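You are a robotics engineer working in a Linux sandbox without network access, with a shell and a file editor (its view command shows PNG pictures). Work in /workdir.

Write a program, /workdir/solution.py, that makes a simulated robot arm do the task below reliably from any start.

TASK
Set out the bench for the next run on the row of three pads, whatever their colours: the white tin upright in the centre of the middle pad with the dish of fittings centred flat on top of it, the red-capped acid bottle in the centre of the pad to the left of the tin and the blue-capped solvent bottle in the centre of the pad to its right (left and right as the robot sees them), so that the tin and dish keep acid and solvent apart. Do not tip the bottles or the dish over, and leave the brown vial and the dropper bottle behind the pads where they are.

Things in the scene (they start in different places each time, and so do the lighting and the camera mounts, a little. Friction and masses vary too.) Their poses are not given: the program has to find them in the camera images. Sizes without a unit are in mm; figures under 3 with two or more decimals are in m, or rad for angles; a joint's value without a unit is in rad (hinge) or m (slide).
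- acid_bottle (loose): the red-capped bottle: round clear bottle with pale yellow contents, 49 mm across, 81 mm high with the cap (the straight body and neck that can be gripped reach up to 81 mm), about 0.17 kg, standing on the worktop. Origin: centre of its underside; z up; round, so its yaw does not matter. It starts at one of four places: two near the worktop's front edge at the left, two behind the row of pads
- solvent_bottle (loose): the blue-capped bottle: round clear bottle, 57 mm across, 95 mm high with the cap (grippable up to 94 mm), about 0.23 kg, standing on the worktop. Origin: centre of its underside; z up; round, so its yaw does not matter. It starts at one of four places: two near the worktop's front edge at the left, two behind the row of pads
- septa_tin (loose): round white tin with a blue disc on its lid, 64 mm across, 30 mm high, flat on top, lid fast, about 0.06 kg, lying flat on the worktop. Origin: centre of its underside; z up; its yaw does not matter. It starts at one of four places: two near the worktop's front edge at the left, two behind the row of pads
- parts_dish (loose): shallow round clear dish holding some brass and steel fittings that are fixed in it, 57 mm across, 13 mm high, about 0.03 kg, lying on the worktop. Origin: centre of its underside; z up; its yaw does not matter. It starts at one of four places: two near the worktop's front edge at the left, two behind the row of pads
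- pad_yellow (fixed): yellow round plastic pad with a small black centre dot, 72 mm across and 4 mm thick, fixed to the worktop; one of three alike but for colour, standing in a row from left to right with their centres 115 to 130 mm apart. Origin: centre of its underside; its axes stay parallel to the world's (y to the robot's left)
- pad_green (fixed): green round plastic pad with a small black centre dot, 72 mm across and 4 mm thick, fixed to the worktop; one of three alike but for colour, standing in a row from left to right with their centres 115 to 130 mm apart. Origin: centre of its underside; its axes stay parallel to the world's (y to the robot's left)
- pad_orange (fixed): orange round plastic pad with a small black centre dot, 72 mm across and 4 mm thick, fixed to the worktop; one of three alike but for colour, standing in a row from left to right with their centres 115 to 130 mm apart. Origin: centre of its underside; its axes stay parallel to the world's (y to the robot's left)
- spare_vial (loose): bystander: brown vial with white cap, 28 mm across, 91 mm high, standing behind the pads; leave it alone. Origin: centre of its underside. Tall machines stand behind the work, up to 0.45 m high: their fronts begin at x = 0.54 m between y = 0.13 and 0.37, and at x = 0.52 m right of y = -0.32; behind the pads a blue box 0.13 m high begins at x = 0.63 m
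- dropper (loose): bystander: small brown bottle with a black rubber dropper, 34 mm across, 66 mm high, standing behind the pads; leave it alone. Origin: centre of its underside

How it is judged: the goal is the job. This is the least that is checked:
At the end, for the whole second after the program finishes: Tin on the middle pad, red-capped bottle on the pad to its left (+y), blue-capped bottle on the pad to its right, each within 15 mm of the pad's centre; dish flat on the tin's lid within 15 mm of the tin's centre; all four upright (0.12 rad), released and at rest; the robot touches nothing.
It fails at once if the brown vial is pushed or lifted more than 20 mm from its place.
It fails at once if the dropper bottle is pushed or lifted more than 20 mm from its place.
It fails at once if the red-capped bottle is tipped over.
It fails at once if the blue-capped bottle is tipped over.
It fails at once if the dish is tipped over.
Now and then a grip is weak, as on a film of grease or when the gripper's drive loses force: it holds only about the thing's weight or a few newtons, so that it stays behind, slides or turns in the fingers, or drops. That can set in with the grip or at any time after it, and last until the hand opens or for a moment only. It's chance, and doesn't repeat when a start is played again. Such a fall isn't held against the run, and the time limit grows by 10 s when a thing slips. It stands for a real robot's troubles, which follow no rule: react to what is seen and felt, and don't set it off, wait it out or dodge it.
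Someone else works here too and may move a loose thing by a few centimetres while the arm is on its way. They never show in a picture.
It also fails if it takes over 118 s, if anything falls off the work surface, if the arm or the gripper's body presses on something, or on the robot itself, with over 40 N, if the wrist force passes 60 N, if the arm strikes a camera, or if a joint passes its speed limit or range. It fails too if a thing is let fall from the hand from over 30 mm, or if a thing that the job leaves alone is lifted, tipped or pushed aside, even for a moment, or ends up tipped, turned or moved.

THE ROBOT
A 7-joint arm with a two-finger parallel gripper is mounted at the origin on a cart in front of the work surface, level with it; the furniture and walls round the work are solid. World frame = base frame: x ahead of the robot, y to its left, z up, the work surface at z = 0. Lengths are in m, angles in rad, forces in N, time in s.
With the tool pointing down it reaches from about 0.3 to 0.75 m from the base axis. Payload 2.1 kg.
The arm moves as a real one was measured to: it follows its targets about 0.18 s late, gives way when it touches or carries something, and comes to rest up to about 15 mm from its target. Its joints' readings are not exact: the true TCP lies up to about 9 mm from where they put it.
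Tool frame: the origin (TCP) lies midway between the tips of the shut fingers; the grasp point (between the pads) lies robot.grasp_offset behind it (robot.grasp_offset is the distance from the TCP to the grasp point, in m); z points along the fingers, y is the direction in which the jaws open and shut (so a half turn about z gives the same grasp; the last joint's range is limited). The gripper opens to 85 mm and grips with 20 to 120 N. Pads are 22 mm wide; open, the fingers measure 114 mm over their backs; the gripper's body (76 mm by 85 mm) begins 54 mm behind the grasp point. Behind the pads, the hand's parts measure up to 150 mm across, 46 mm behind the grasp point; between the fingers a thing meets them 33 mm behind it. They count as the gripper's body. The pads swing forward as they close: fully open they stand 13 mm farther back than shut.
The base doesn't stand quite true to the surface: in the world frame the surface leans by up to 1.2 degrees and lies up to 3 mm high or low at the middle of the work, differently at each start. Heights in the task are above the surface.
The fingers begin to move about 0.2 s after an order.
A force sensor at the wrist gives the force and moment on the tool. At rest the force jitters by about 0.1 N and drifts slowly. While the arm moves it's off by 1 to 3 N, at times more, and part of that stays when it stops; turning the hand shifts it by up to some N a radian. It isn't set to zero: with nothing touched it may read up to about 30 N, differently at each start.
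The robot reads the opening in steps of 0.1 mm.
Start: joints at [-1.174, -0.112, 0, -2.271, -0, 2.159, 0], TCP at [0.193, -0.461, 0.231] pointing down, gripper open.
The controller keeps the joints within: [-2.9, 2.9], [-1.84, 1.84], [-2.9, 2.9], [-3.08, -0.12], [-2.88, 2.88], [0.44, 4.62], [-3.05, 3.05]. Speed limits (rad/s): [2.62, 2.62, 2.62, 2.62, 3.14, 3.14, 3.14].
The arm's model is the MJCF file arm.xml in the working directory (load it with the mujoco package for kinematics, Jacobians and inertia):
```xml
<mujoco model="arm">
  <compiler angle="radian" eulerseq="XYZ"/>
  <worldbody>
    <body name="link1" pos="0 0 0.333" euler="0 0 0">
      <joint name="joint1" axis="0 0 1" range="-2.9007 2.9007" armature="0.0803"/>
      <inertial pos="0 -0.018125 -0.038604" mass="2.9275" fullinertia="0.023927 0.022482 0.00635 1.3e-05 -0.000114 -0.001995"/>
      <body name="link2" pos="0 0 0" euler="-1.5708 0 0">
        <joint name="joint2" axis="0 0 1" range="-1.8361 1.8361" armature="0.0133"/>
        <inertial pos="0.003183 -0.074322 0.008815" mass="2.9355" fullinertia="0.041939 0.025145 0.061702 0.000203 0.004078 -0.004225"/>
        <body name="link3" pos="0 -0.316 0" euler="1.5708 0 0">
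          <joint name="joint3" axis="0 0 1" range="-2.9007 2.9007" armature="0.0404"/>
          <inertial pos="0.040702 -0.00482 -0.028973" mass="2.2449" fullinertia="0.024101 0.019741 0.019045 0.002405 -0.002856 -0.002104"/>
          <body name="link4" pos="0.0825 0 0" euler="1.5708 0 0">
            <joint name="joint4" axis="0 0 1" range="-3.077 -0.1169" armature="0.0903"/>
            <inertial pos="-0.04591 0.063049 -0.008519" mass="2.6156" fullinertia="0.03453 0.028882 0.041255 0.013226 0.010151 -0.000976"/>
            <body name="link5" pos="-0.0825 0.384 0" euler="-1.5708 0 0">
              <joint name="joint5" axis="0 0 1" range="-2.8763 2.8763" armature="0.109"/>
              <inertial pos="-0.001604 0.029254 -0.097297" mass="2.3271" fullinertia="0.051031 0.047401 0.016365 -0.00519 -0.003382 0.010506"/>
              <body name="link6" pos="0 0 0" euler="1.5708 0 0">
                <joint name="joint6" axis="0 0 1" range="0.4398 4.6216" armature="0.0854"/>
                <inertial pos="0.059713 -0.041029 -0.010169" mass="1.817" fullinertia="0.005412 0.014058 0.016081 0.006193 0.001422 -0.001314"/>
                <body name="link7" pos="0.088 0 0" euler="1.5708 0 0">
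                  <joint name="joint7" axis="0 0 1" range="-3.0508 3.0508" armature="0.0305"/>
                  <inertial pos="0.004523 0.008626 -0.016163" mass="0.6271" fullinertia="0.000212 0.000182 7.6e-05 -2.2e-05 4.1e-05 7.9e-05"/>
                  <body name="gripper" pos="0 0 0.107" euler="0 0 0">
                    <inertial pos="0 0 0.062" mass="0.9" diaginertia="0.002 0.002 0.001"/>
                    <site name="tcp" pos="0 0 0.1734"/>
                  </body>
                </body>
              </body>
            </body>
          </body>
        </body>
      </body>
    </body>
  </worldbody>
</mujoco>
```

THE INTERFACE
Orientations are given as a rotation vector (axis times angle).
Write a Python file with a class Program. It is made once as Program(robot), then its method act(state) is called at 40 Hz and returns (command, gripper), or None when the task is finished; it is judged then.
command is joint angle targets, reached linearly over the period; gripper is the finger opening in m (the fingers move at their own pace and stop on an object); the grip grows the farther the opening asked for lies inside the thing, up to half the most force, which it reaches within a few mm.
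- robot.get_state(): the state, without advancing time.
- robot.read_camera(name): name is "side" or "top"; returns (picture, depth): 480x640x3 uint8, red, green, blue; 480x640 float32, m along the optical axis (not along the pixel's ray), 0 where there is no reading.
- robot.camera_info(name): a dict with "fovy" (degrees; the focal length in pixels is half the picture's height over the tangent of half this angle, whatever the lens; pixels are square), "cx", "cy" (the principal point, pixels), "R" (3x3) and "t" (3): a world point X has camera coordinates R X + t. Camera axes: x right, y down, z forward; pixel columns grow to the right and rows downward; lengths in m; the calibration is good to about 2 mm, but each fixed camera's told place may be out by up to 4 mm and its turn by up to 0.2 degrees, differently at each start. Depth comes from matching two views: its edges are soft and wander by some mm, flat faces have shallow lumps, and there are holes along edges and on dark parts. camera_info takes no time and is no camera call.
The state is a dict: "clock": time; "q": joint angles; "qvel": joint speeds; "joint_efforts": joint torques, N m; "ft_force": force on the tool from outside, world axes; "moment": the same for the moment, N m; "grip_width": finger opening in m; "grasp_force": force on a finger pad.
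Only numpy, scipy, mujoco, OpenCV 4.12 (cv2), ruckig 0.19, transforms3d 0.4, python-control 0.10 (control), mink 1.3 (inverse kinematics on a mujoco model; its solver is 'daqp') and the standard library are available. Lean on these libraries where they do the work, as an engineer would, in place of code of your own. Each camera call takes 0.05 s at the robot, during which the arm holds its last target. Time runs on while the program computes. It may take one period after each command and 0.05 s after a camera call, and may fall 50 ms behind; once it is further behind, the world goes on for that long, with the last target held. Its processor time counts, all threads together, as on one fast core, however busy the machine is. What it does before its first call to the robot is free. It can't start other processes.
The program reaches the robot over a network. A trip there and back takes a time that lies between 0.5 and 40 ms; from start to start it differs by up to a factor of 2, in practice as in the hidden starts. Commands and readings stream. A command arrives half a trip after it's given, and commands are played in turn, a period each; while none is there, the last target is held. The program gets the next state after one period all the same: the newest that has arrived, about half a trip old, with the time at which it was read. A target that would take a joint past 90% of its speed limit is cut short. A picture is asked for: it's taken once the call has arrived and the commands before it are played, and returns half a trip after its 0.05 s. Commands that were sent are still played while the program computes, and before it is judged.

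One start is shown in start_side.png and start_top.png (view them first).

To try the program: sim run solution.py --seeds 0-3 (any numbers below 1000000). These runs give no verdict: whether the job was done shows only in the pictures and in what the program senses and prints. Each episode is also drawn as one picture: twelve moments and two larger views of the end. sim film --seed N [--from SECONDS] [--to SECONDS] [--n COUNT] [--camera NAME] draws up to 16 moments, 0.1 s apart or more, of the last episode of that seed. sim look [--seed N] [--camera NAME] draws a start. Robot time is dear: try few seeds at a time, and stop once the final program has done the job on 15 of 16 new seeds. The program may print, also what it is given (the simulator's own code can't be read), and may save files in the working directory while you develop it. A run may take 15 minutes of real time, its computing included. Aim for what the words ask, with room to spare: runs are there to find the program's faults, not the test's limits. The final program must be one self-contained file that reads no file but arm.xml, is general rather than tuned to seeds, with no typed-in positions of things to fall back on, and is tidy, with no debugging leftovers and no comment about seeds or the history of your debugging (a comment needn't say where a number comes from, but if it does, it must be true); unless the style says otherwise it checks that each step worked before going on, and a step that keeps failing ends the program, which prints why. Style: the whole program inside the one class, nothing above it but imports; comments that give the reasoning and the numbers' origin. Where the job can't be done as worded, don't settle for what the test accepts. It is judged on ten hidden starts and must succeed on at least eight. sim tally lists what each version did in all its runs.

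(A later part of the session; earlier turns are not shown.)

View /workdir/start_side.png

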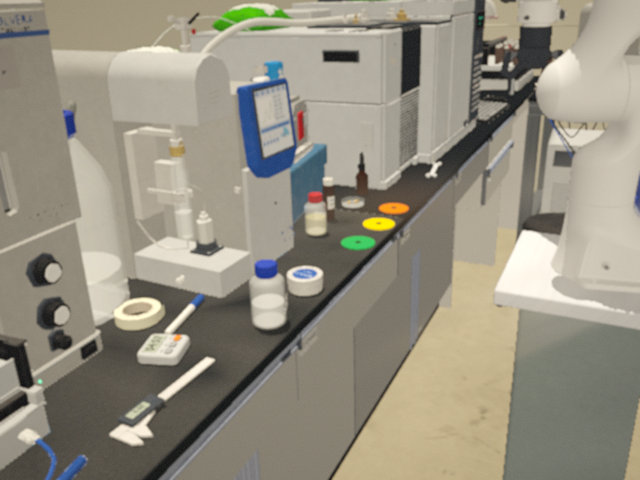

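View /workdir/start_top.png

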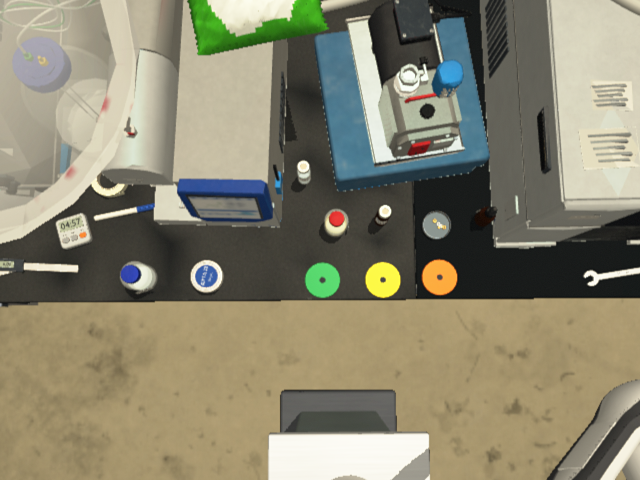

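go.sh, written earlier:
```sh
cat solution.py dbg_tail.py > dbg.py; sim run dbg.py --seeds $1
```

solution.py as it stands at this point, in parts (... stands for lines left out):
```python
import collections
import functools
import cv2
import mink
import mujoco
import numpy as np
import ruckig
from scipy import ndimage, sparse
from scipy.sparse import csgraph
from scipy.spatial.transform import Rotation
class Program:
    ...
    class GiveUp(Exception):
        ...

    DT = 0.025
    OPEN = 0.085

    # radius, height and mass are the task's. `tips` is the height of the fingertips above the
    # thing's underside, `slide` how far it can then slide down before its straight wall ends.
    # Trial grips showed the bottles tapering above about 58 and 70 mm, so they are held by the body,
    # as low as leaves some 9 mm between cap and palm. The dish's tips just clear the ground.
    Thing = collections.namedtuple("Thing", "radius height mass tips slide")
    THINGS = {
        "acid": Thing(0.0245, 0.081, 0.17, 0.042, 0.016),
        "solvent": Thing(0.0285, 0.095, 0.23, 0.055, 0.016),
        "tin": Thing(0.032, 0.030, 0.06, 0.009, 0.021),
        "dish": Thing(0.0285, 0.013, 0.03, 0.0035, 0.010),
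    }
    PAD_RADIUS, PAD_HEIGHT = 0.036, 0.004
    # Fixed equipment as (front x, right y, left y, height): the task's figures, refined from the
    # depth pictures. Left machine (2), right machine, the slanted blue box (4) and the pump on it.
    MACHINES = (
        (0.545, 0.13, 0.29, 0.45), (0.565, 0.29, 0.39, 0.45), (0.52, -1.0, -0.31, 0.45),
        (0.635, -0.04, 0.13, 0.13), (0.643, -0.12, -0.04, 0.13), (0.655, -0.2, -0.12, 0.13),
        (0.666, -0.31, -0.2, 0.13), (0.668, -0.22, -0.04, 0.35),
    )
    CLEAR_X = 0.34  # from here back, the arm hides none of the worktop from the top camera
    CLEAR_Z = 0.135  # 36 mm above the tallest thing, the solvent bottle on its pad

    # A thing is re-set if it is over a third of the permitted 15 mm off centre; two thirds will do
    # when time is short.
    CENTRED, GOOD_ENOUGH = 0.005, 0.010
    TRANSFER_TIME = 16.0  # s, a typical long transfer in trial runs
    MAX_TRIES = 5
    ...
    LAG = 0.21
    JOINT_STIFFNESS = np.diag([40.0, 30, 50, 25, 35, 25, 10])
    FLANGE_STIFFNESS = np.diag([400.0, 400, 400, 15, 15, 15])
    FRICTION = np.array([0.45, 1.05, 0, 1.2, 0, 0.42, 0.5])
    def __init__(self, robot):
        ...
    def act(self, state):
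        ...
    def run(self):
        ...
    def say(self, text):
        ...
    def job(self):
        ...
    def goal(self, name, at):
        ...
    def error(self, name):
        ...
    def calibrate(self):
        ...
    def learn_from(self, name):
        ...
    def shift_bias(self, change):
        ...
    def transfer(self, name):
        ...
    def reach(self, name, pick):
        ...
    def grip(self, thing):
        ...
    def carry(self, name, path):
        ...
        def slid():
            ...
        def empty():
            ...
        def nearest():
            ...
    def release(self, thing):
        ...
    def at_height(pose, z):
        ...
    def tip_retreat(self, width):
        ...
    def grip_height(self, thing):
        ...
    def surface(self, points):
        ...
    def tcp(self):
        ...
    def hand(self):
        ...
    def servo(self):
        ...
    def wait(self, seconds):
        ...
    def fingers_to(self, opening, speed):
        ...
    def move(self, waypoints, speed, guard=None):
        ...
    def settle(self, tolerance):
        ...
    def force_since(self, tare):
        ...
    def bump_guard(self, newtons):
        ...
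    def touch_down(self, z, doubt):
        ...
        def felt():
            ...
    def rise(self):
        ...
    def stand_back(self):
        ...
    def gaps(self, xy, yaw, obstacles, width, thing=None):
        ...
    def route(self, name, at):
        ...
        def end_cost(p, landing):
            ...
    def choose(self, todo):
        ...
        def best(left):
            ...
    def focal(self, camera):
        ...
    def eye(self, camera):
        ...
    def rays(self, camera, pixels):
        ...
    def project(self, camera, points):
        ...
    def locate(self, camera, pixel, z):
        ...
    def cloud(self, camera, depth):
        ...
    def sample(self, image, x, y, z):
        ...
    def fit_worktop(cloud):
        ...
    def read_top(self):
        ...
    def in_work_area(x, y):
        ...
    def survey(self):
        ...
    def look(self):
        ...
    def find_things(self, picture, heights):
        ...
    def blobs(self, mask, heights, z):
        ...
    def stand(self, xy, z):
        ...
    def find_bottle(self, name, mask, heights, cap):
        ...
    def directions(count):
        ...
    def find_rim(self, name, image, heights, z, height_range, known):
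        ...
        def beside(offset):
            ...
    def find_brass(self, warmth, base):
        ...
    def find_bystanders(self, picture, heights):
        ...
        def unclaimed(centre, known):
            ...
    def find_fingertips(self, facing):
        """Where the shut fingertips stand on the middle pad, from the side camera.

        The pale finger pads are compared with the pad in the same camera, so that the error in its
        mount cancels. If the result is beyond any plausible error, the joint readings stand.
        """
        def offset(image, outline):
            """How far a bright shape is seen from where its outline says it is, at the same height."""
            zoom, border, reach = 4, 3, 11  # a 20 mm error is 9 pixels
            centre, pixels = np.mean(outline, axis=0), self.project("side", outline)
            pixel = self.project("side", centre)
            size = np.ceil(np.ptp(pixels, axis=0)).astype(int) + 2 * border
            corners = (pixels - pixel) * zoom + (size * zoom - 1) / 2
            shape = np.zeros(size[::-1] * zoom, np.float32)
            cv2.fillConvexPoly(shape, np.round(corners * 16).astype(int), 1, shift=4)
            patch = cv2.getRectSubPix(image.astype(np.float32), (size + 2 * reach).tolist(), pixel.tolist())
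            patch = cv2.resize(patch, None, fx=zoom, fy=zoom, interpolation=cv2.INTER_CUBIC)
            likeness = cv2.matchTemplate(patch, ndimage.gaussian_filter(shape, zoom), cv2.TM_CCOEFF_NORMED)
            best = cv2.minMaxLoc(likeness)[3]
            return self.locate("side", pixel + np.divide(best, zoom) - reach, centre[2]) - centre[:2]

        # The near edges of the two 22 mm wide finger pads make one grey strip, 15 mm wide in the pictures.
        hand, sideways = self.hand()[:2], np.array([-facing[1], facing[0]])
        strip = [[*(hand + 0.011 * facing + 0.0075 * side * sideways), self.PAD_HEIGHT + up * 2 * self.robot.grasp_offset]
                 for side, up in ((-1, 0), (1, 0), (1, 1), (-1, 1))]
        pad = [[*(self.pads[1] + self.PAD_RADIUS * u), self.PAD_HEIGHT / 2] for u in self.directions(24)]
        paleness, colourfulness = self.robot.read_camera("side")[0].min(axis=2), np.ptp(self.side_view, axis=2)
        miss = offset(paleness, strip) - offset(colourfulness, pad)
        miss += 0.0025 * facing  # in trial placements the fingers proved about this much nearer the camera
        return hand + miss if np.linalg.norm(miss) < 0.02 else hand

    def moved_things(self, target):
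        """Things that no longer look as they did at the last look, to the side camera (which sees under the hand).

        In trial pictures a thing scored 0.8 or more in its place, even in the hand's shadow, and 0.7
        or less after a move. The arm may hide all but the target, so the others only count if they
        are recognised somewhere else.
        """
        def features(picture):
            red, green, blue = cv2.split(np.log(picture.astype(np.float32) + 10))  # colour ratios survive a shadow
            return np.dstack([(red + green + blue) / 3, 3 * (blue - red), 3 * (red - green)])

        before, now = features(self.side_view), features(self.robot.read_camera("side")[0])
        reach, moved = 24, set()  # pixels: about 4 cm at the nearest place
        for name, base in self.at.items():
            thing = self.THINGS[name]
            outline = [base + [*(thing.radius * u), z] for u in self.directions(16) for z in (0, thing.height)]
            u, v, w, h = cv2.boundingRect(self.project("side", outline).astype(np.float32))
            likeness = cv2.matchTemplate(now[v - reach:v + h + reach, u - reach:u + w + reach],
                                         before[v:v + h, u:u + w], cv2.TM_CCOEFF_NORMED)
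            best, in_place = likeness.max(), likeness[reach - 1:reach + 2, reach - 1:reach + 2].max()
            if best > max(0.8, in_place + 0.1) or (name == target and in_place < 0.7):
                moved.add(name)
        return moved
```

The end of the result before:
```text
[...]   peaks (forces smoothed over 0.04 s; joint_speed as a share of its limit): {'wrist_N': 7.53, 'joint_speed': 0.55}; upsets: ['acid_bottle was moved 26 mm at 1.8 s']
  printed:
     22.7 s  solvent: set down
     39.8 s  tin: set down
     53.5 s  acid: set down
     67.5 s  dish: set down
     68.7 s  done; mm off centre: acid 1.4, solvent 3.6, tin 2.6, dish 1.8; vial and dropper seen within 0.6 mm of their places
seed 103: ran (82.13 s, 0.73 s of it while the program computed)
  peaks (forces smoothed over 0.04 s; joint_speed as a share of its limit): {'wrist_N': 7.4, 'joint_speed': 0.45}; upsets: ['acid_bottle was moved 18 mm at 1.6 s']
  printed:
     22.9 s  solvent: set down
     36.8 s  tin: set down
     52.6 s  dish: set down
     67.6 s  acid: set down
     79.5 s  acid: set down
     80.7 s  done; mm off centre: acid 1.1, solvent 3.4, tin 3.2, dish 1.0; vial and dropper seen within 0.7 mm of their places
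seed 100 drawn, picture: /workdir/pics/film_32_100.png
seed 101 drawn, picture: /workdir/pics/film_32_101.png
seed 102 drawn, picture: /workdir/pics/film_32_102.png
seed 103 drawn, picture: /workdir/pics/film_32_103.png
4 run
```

```bash
cd /workdir; sim run solution.py --seeds 104-107; sim run solution.py --seeds 108-111
```

```text
seed 104: ran (67.98 s, 0.75 s of it while the program computed)
  peaks (forces smoothed over 0.04 s; joint_speed as a share of its limit): {'wrist_N': 7.91, 'joint_speed': 0.43}
  printed:
     20.1 s  tin: set down
     33.6 s  dish: set down
     50.0 s  solvent: set down
     65.4 s  acid: set down
     66.6 s  done; mm off centre: acid 2.2, solvent 4.8, tin 1.9, dish 3.0; vial and dropper seen within 0.2 mm of their places
seed 105: ran (83.02 s, 1.02 s of it while the program computed)
  peaks (forces smoothed over 0.04 s; joint_speed as a share of its limit): {'wrist_N': 8.12, 'joint_speed': 0.42}; upsets: ['acid_bottle was moved 29 mm at 23.6 s']
  printed:
     20.9 s  tin: set down
     26.6 s  acid: looking again, the acid may have been moved
     33.9 s  dish: looking again, the dish may have been moved
     47.2 s  dish: set down
     65.8 s  solvent: set down
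     80.4 s  acid: set down
     81.6 s  done; mm off centre: acid 1.3, solvent 3.5, tin 4.2, dish 2.6; vial and dropper seen within 0.2 mm of their places
seed 106: ran (91.7 s, 1.12 s of it while the program computed)
  peaks (forces smoothed over 0.04 s; joint_speed as a share of its limit): {'wrist_N': 8.74, 'joint_speed': 0.43}
  printed:
     16.9 s  solvent: it slipped in the fingers
     31.1 s  solvent: set down
     47.8 s  tin: set down
     62.8 s  dish: set down
     77.3 s  acid: set down
     89.1 s  acid: set down
     90.3 s  done; mm off centre: acid 0.7, solvent 2.5, tin 1.0, dish 2.0; vial and dropper seen within 0.5 mm of their places
seed 107: ran (79.67 s, 0.84 s of it while the program computed)
  peaks (forces smoothed over 0.04 s; joint_speed as a share of its limit): {'wrist_N': 7.8, 'joint_speed': 0.45}
  printed:
     21.4 s  tin: set down
     34.7 s  solvent: set down
     46.8 s  tin: set down
     61.6 s  dish: set down
     77.1 s  acid: set down
     78.2 s  done; mm off centre: acid 0.6, solvent 3.5, tin 0.9, dish 0.4; vial and dropper seen within 0.4 mm of their places
seed 104 drawn, picture: /workdir/pics/film_36_104.png
seed 105 drawn, picture: /workdir/pics/film_36_105.png
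seed 106 drawn, picture: /workdir/pics/film_36_106.png
seed 107 drawn, picture: /workdir/pics/film_36_107.png
4 run
seed 108: ran (68.24 s, 0.85 s of it while the program computed)
  peaks (forces smoothed over 0.04 s; joint_speed as a share of its limit): {'wrist_N': 9.03, 'joint_speed': 0.41}; upsets: ['acid_bottle was moved 27 mm at 1.8 s']
  printed:
     22.5 s  tin: set down
     35.5 s  dish: set down
     52.6 s  solvent: set down
     65.6 s  acid: set down
     66.8 s  done; mm off centre: acid 4.1, solvent 4.6, tin 3.1, dish 1.6; vial and dropper seen within 0.1 mm of their places
seed 109: ran (67.52 s, 0.62 s of it while the program computed)
  peaks (forces smoothed over 0.04 s; joint_speed as a share of its limit): {'wrist_N': 9.08, 'joint_speed': 0.41}
  printed:
     24.1 s  solvent: set down
     38.4 s  acid: set down
     51.2 s  tin: set down
     64.9 s  dish: set down
     66.1 s  done; mm off centre: acid 1.6, solvent 4.2, tin 3.4, dish 4.3; vial and dropper seen within 0.2 mm of their places
seed 110: ran (79.75 s, 0.69 s of it while the program computed)
  peaks (forces smoothed over 0.04 s; joint_speed as a share of its limit): {'wrist_N': 8.95, 'joint_speed': 0.42}
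  printed:
     24.0 s  solvent: set down
     39.2 s  tin: set down
     51.9 s  acid: set down
     65.6 s  dish: set down
     77.1 s  dish: set down
     78.3 s  done; mm off centre: acid 0.8, solvent 4.9, tin 1.2, dish 4.1; vial and dropper seen within 0.3 mm of their places
seed 111: ran (69.3 s, 0.92 s of it while the program computed)
  peaks (forces smoothed over 0.04 s; joint_speed as a share of its limit): {'wrist_N': 8.16, 'joint_speed': 0.41}
  printed:
     23.8 s  solvent: set down
     37.7 s  tin: set down
     52.3 s  dish: set down
     66.7 s  acid: set down
     67.9 s  done; mm off centre: acid 1.4, solvent 3.6, tin 2.4, dish 0.4; vial and dropper seen within 1.2 mm of their places
seed 108 drawn, picture: /workdir/pics/film_40_108.png
seed 109 drawn, picture: /workdir/pics/film_40_109.png
seed 110 drawn, picture: /workdir/pics/film_40_110.png
seed 111 drawn, picture: /workdir/pics/film_40_111.png
4 run
```

```bash
cd /workdir; sim film --seed 106 --from 12.8 --to 16.5 --n 16 --camera side
```

```text
picture: /workdir/pics/part_0_106.png
```

View /workdir/pics/part_0_106.png

View /workdir/pics/film_36_105.png

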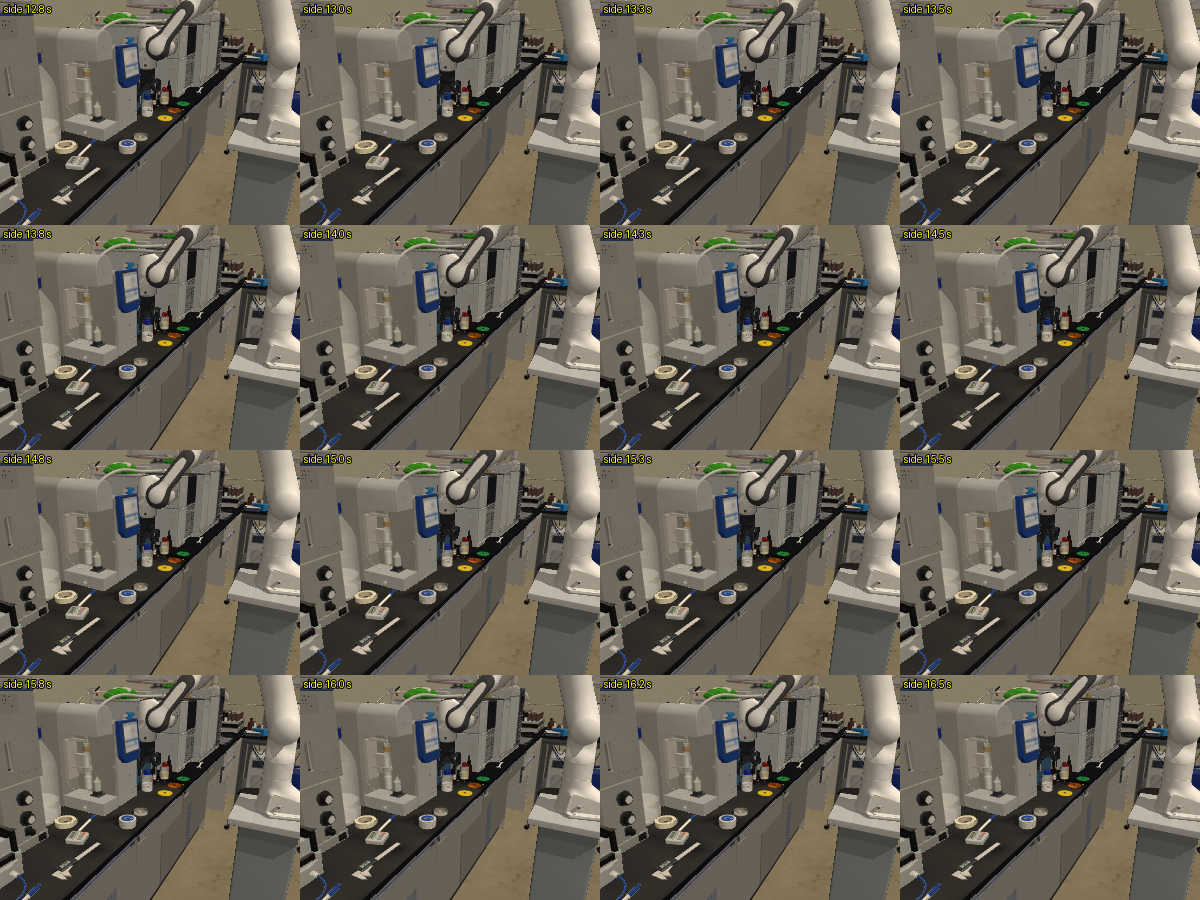

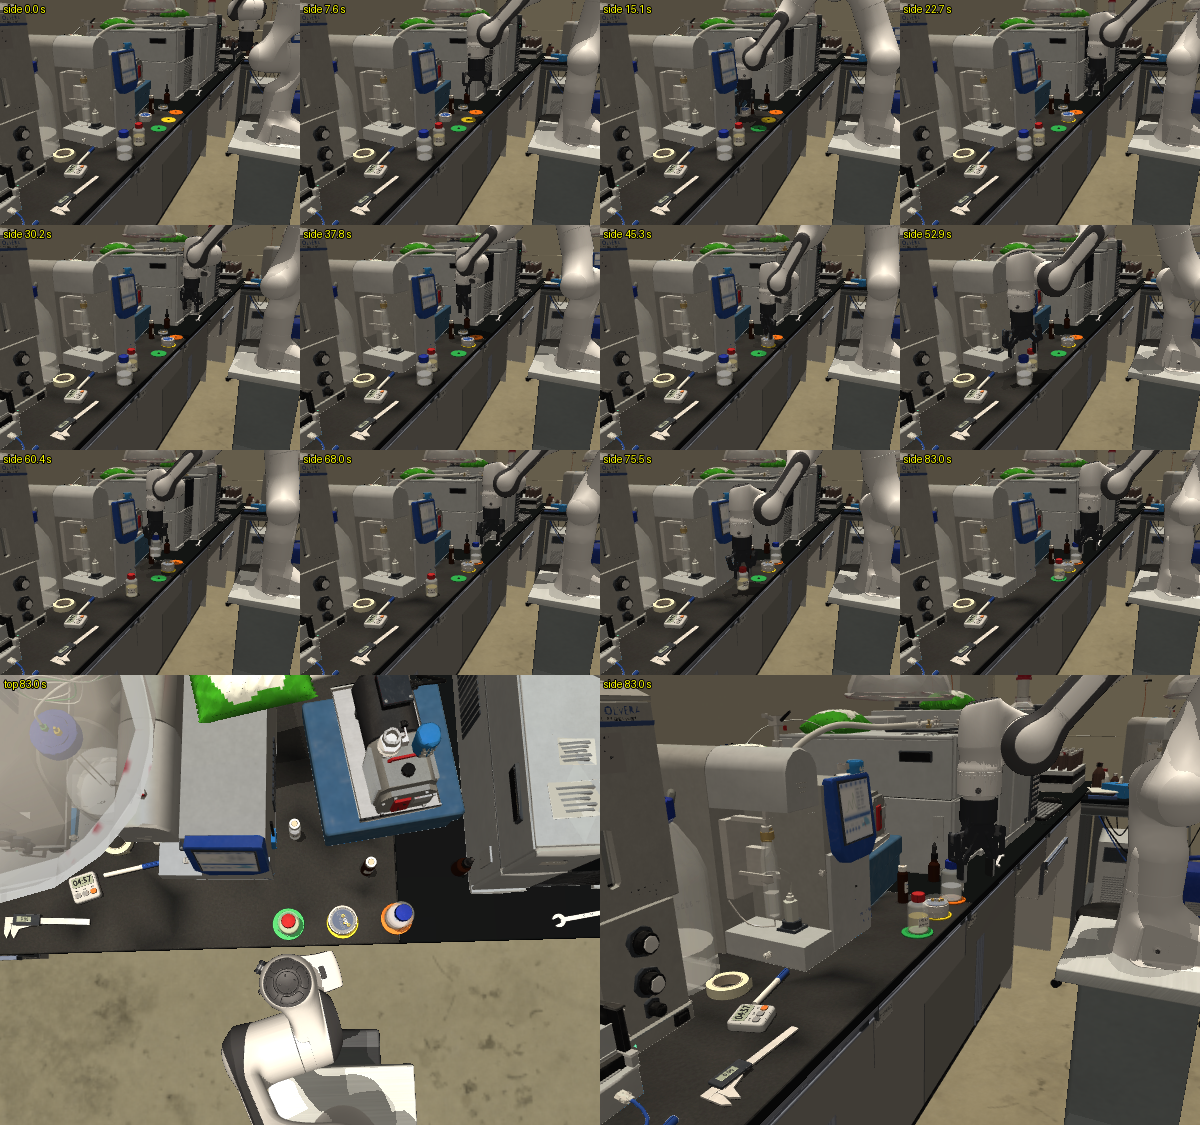

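```bash
cd /workdir; sim run solution.py --seeds 112-115; python3 - <<'E'
import cv2,glob,numpy as np
T=[]
for s in range(100,116):
    im=cv2.imread(glob.glob(f'pics/film_*_{s}.png')[0]);a=cv2.resize(im[835:965,250:490],(480,260),interpolation=cv2.INTER_CUBIC);b=cv2.resize(im[840:950,850:1010],(320,220),interpolation=cv2.INTER_CUBIC)
    t=np.vstack([a,np.pad(b,((0,0),(80,80),(0,0)))]);cv2.putText(t,str(s),(5,300),0,.8,(0,255,255),2);T.append(t)
cv2.imwrite('pics/ends.png',np.vstack([np.hstack(T[i:i+4]) for i in range(0,16,4)]))
E
sim tally
```

View /workdir/pics/ends.png

```text
seed 112: ran (81.13 s, 0.96 s of it while the program computed)
  peaks (forces smoothed over 0.04 s; joint_speed as a share of its limit): {'wrist_N': 8.81, 'joint_speed': 0.48}
  printed:
     20.7 s  solvent: set down
     32.3 s  solvent: set down
     47.4 s  tin: set down
     63.2 s  dish: set down
     78.5 s  acid: set down
     79.7 s  done; mm off centre: acid 2.2, solvent 1.0, tin 0.9, dish 1.3; vial and dropper seen within 0.4 mm of their places
seed 113: ran (66.93 s, 0.62 s of it while the program computed)
  peaks (forces smoothed over 0.04 s; joint_speed as a share of its limit): {'wrist_N': 7.66, 'joint_speed': 0.42}
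  printed:
     20.0 s  solvent: set down
     36.0 s  tin: set down
     51.4 s  acid: set down
     64.3 s  dish: set down
     65.5 s  done; mm off centre: acid 0.9, solvent 1.6, tin 2.4, dish 2.2; vial and dropper seen within 0.2 mm of their places
seed 114: ran (68.58 s, 0.74 s of it while the program computed)
  peaks (forces smoothed over 0.04 s; joint_speed as a share of its limit): {'wrist_N': 7.99, 'joint_speed': 0.41}
  printed:
     19.8 s  solvent: set down
     34.4 s  tin: set down
     49.1 s  dish: set down
     56.8 s  weak grip, 11 N
     65.9 s  acid: set down
     67.1 s  done; mm off centre: acid 1.2, solvent 2.9, tin 4.0, dish 0.5; vial and dropper seen within 0.3 mm of their places
seed 115: ran (92.82 s, 0.86 s of it while the program computed)
  peaks (forces smoothed over 0.04 s; joint_speed as a share of its limit): {'wrist_N': 7.69, 'joint_speed': 0.46}
  printed:
     22.5 s  solvent: set down
     33.8 s  solvent: set down
     47.7 s  tin: set down
     63.5 s  dish: set down
     78.3 s  acid: set down
     90.2 s  acid: set down
     91.4 s  done; mm off centre: acid 0.3, solvent 0.8, tin 4.0, dish 1.9; vial and dropper seen within 0.3 mm of their places
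seed 112 drawn, picture: /workdir/pics/film_44_112.png
seed 113 drawn, picture: /workdir/pics/film_44_113.png
seed 114 drawn, picture: /workdir/pics/film_44_114.png
seed 115 drawn, picture: /workdir/pics/film_44_115.png
4 run
version 1, cap.py: 8 runs, on seeds 0-7; peak wrist force 0 N, highest fall 0 mm, largest shift of a thing to be left alone 0 mm
version 2, ex.py: 1 runs, on seeds 1; peak wrist force 1 N, highest fall 0 mm, largest shift of a thing to be left alone 0 mm
version 3, dbg.py: 2 runs, on seeds 0-1; peak wrist force 11 N, highest fall 0 mm, largest shift of a thing to be left alone 0 mm
version 4, ex2.py: 1 runs, on seeds 1; peak wrist force 20 N, highest fall 0 mm, largest shift of a thing to be left alone 0 mm
version 5, dbg.py: 4 runs, on seeds 0-3; peak wrist force 9 N, highest fall 0 mm, largest shift of a thing to be left alone 0 mm
version 6, dbg.py: 4 runs, on seeds 2-5; peak wrist force 11 N, highest fall 0 mm, largest shift of a thing to be left alone 0 mm
version 7, dbg.py: 6 runs, on seeds 6-11; peak wrist force 8 N, highest fall 0 mm, largest shift of a thing to be left alone 0 mm
version 8, inj.py: 1 runs, on seeds 0; peak wrist force 8 N, highest fall 12 mm, largest shift of a thing to be left alone 0 mm
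version 9, inj.py: 1 runs, on seeds 7; peak wrist force 8 N, highest fall 16 mm, largest shift of a thing to be left alone 0 mm
version 10, solution.py as it stands: 16 runs, on seeds 100-115; peak wrist force 9 N, highest fall 0 mm, largest shift of a thing to be left alone 0 mm
```

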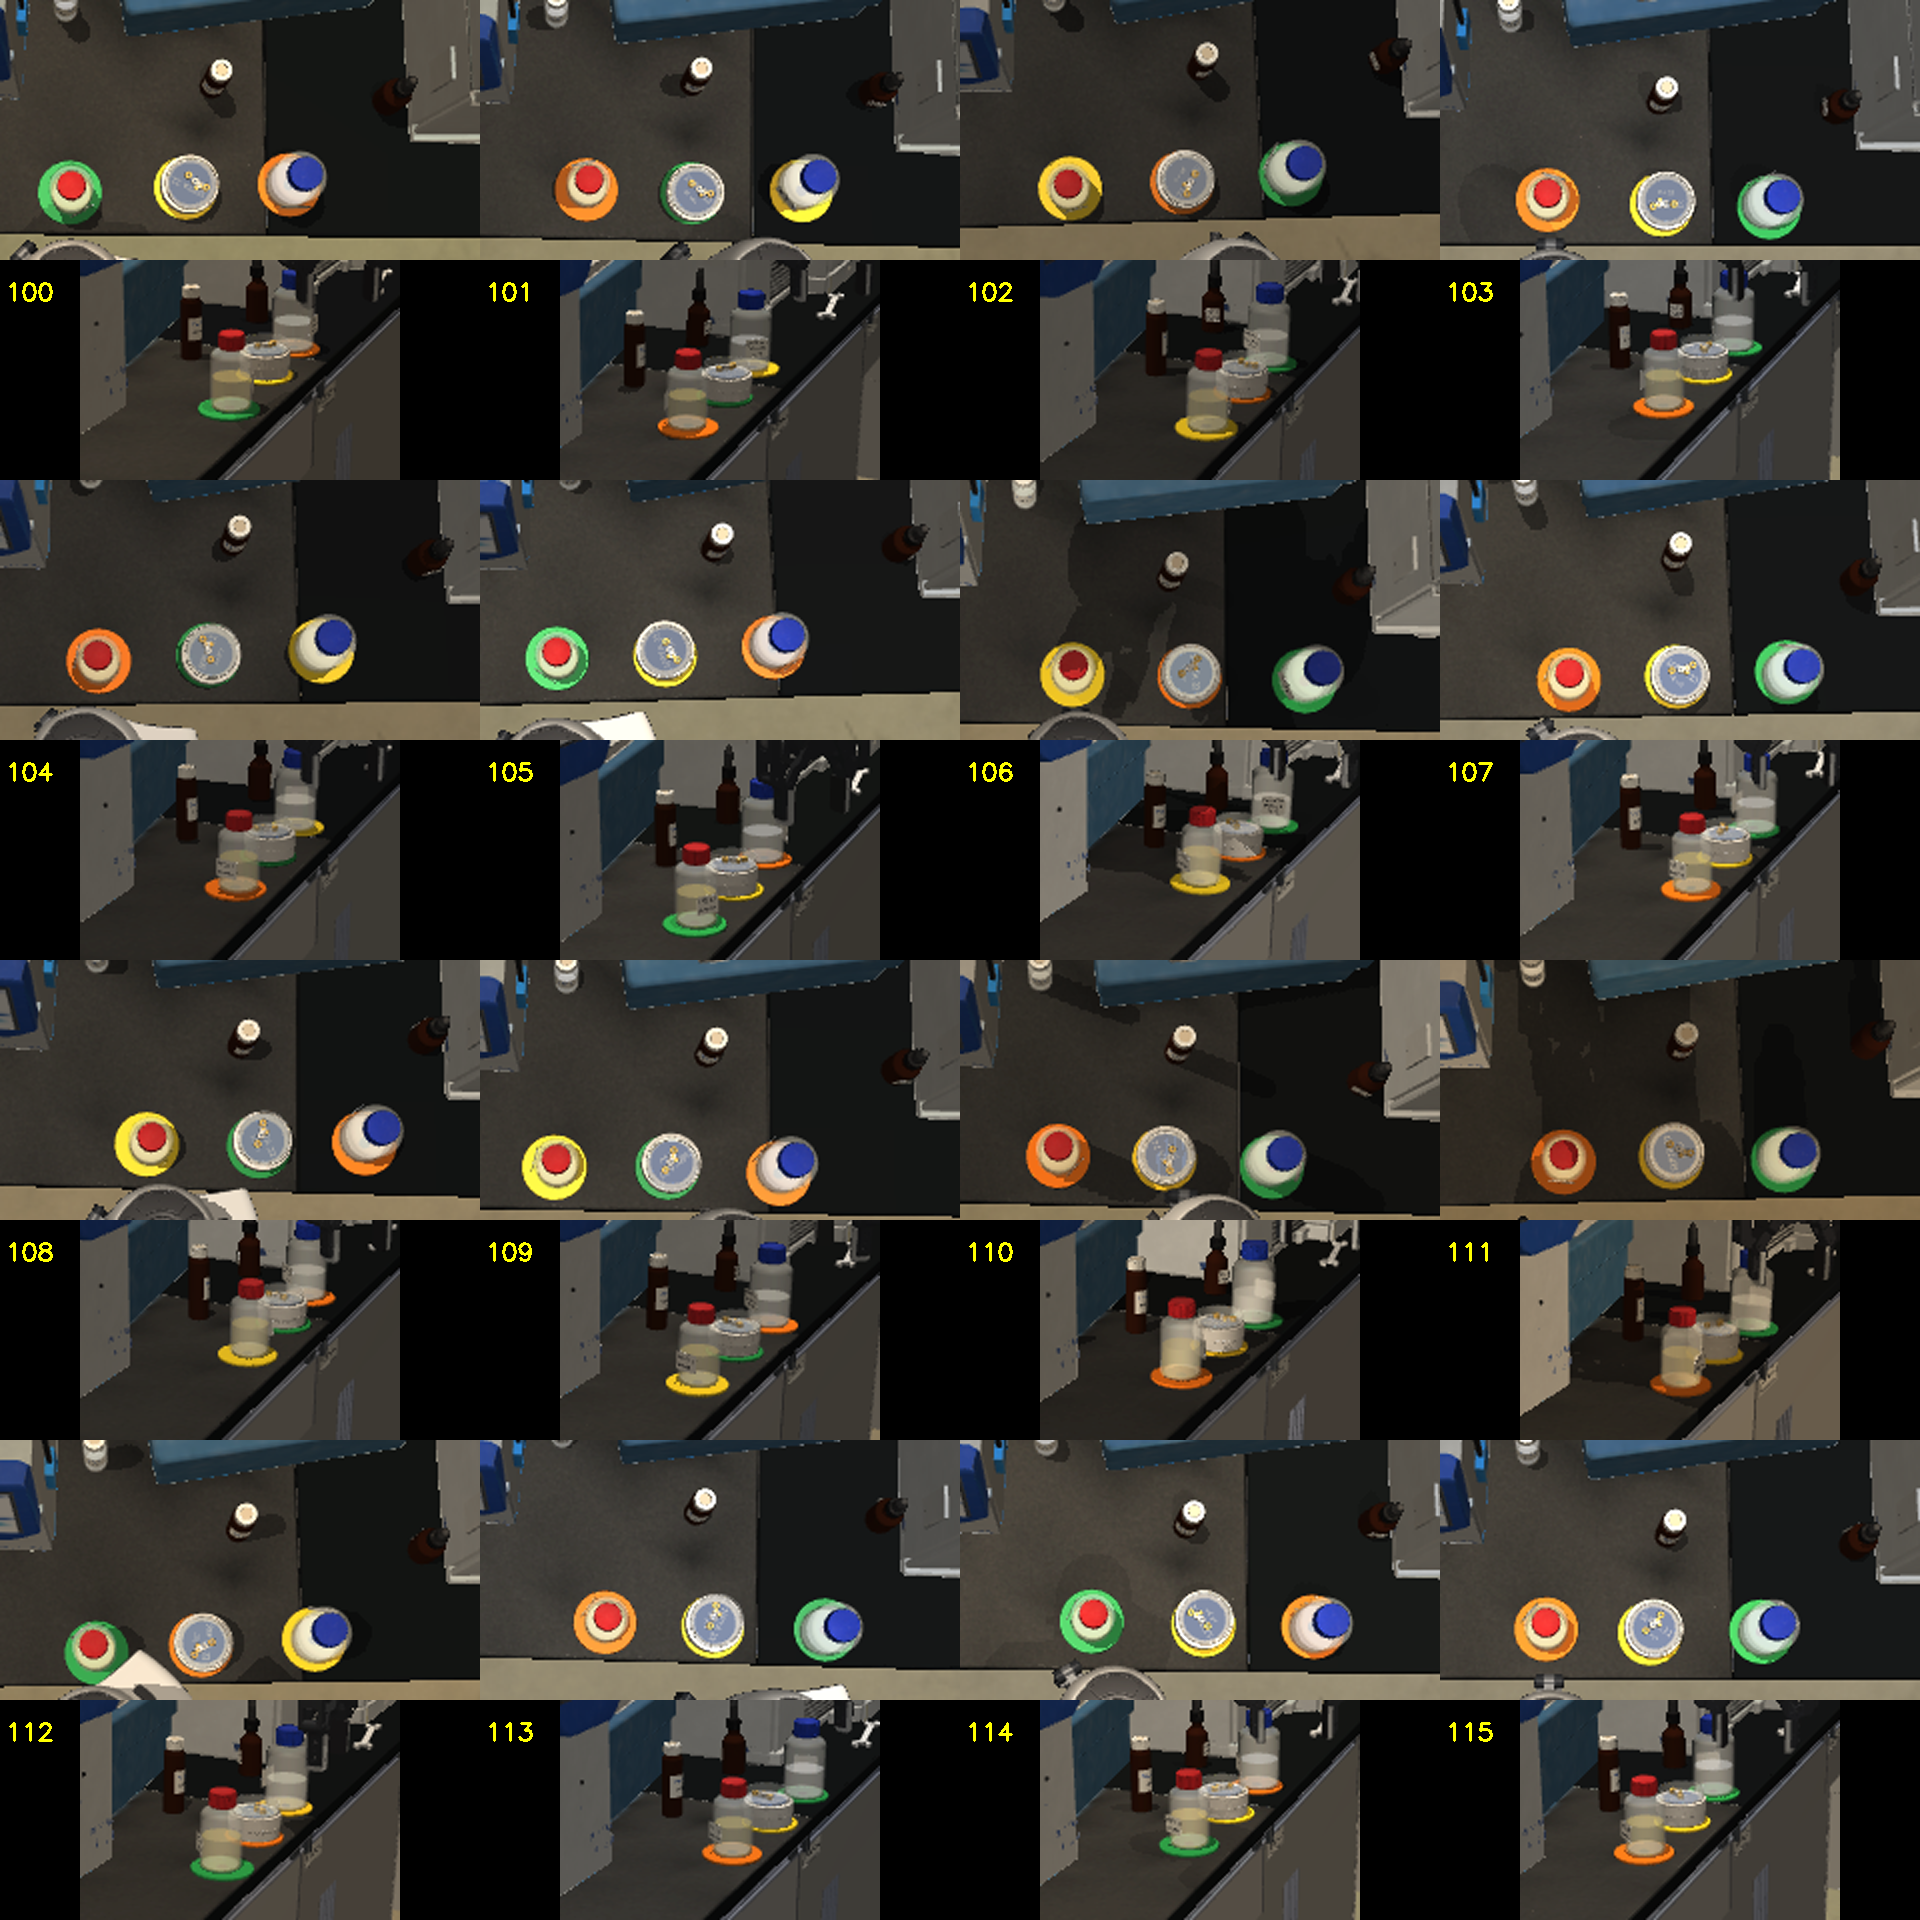

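```bash
cd /workdir; python3 - <<'E'
import ast
s=o=open('solution.py').read()
def r(a,b):
    global s
    assert a in s,a
    s=s.replace(a,b)
r("# from here back, the arm hides none of the worktop from the top camera","# from here the wrist hides at most the worktop's front edge from the top camera")
r("leaves some 9 mm between","leaves 7 to 9 mm between")
r("In trial pictures a thing scored 0.8 or more in its place, even in the hand's shadow, and 0.7\n        or less after a move.","In trial pictures the target scored 0.8 or more in its place, even in shadow, and a moved thing\n        0.7 or less.")
r("0.0075 * side * sideways), self.PAD_HEIGHT","0.0075 * side * sideways),\n                  self.PAD_HEIGHT")
assert ast.dump(ast.parse(s.replace("the target scored 0.8 or more in its place, even in shadow, and a moved thing\n        0.7 or less.","a thing scored 0.8 or more in its place, even in the hand's shadow, and 0.7\n        or less after a move.")))==ast.dump(ast.parse(o))
open('solution.py','w').write(s);print('code identical')
E
rm -rf data runs old __pycache__ cap.py ex.py ex2.py fit.py feas.py an.py pl.py off*.py v.py v[2-7].py dbg*.py inj*.py go.sh; ls; grep -n -i -E 'seed|print|debug' solution.py; python3 -B -c "import solution"
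```

```text
code identical
arm.xml
pics
solution.py
start_side.png
start_top.png
123:        print(f"{self.state['clock']:5.1f} s  {text}")
```

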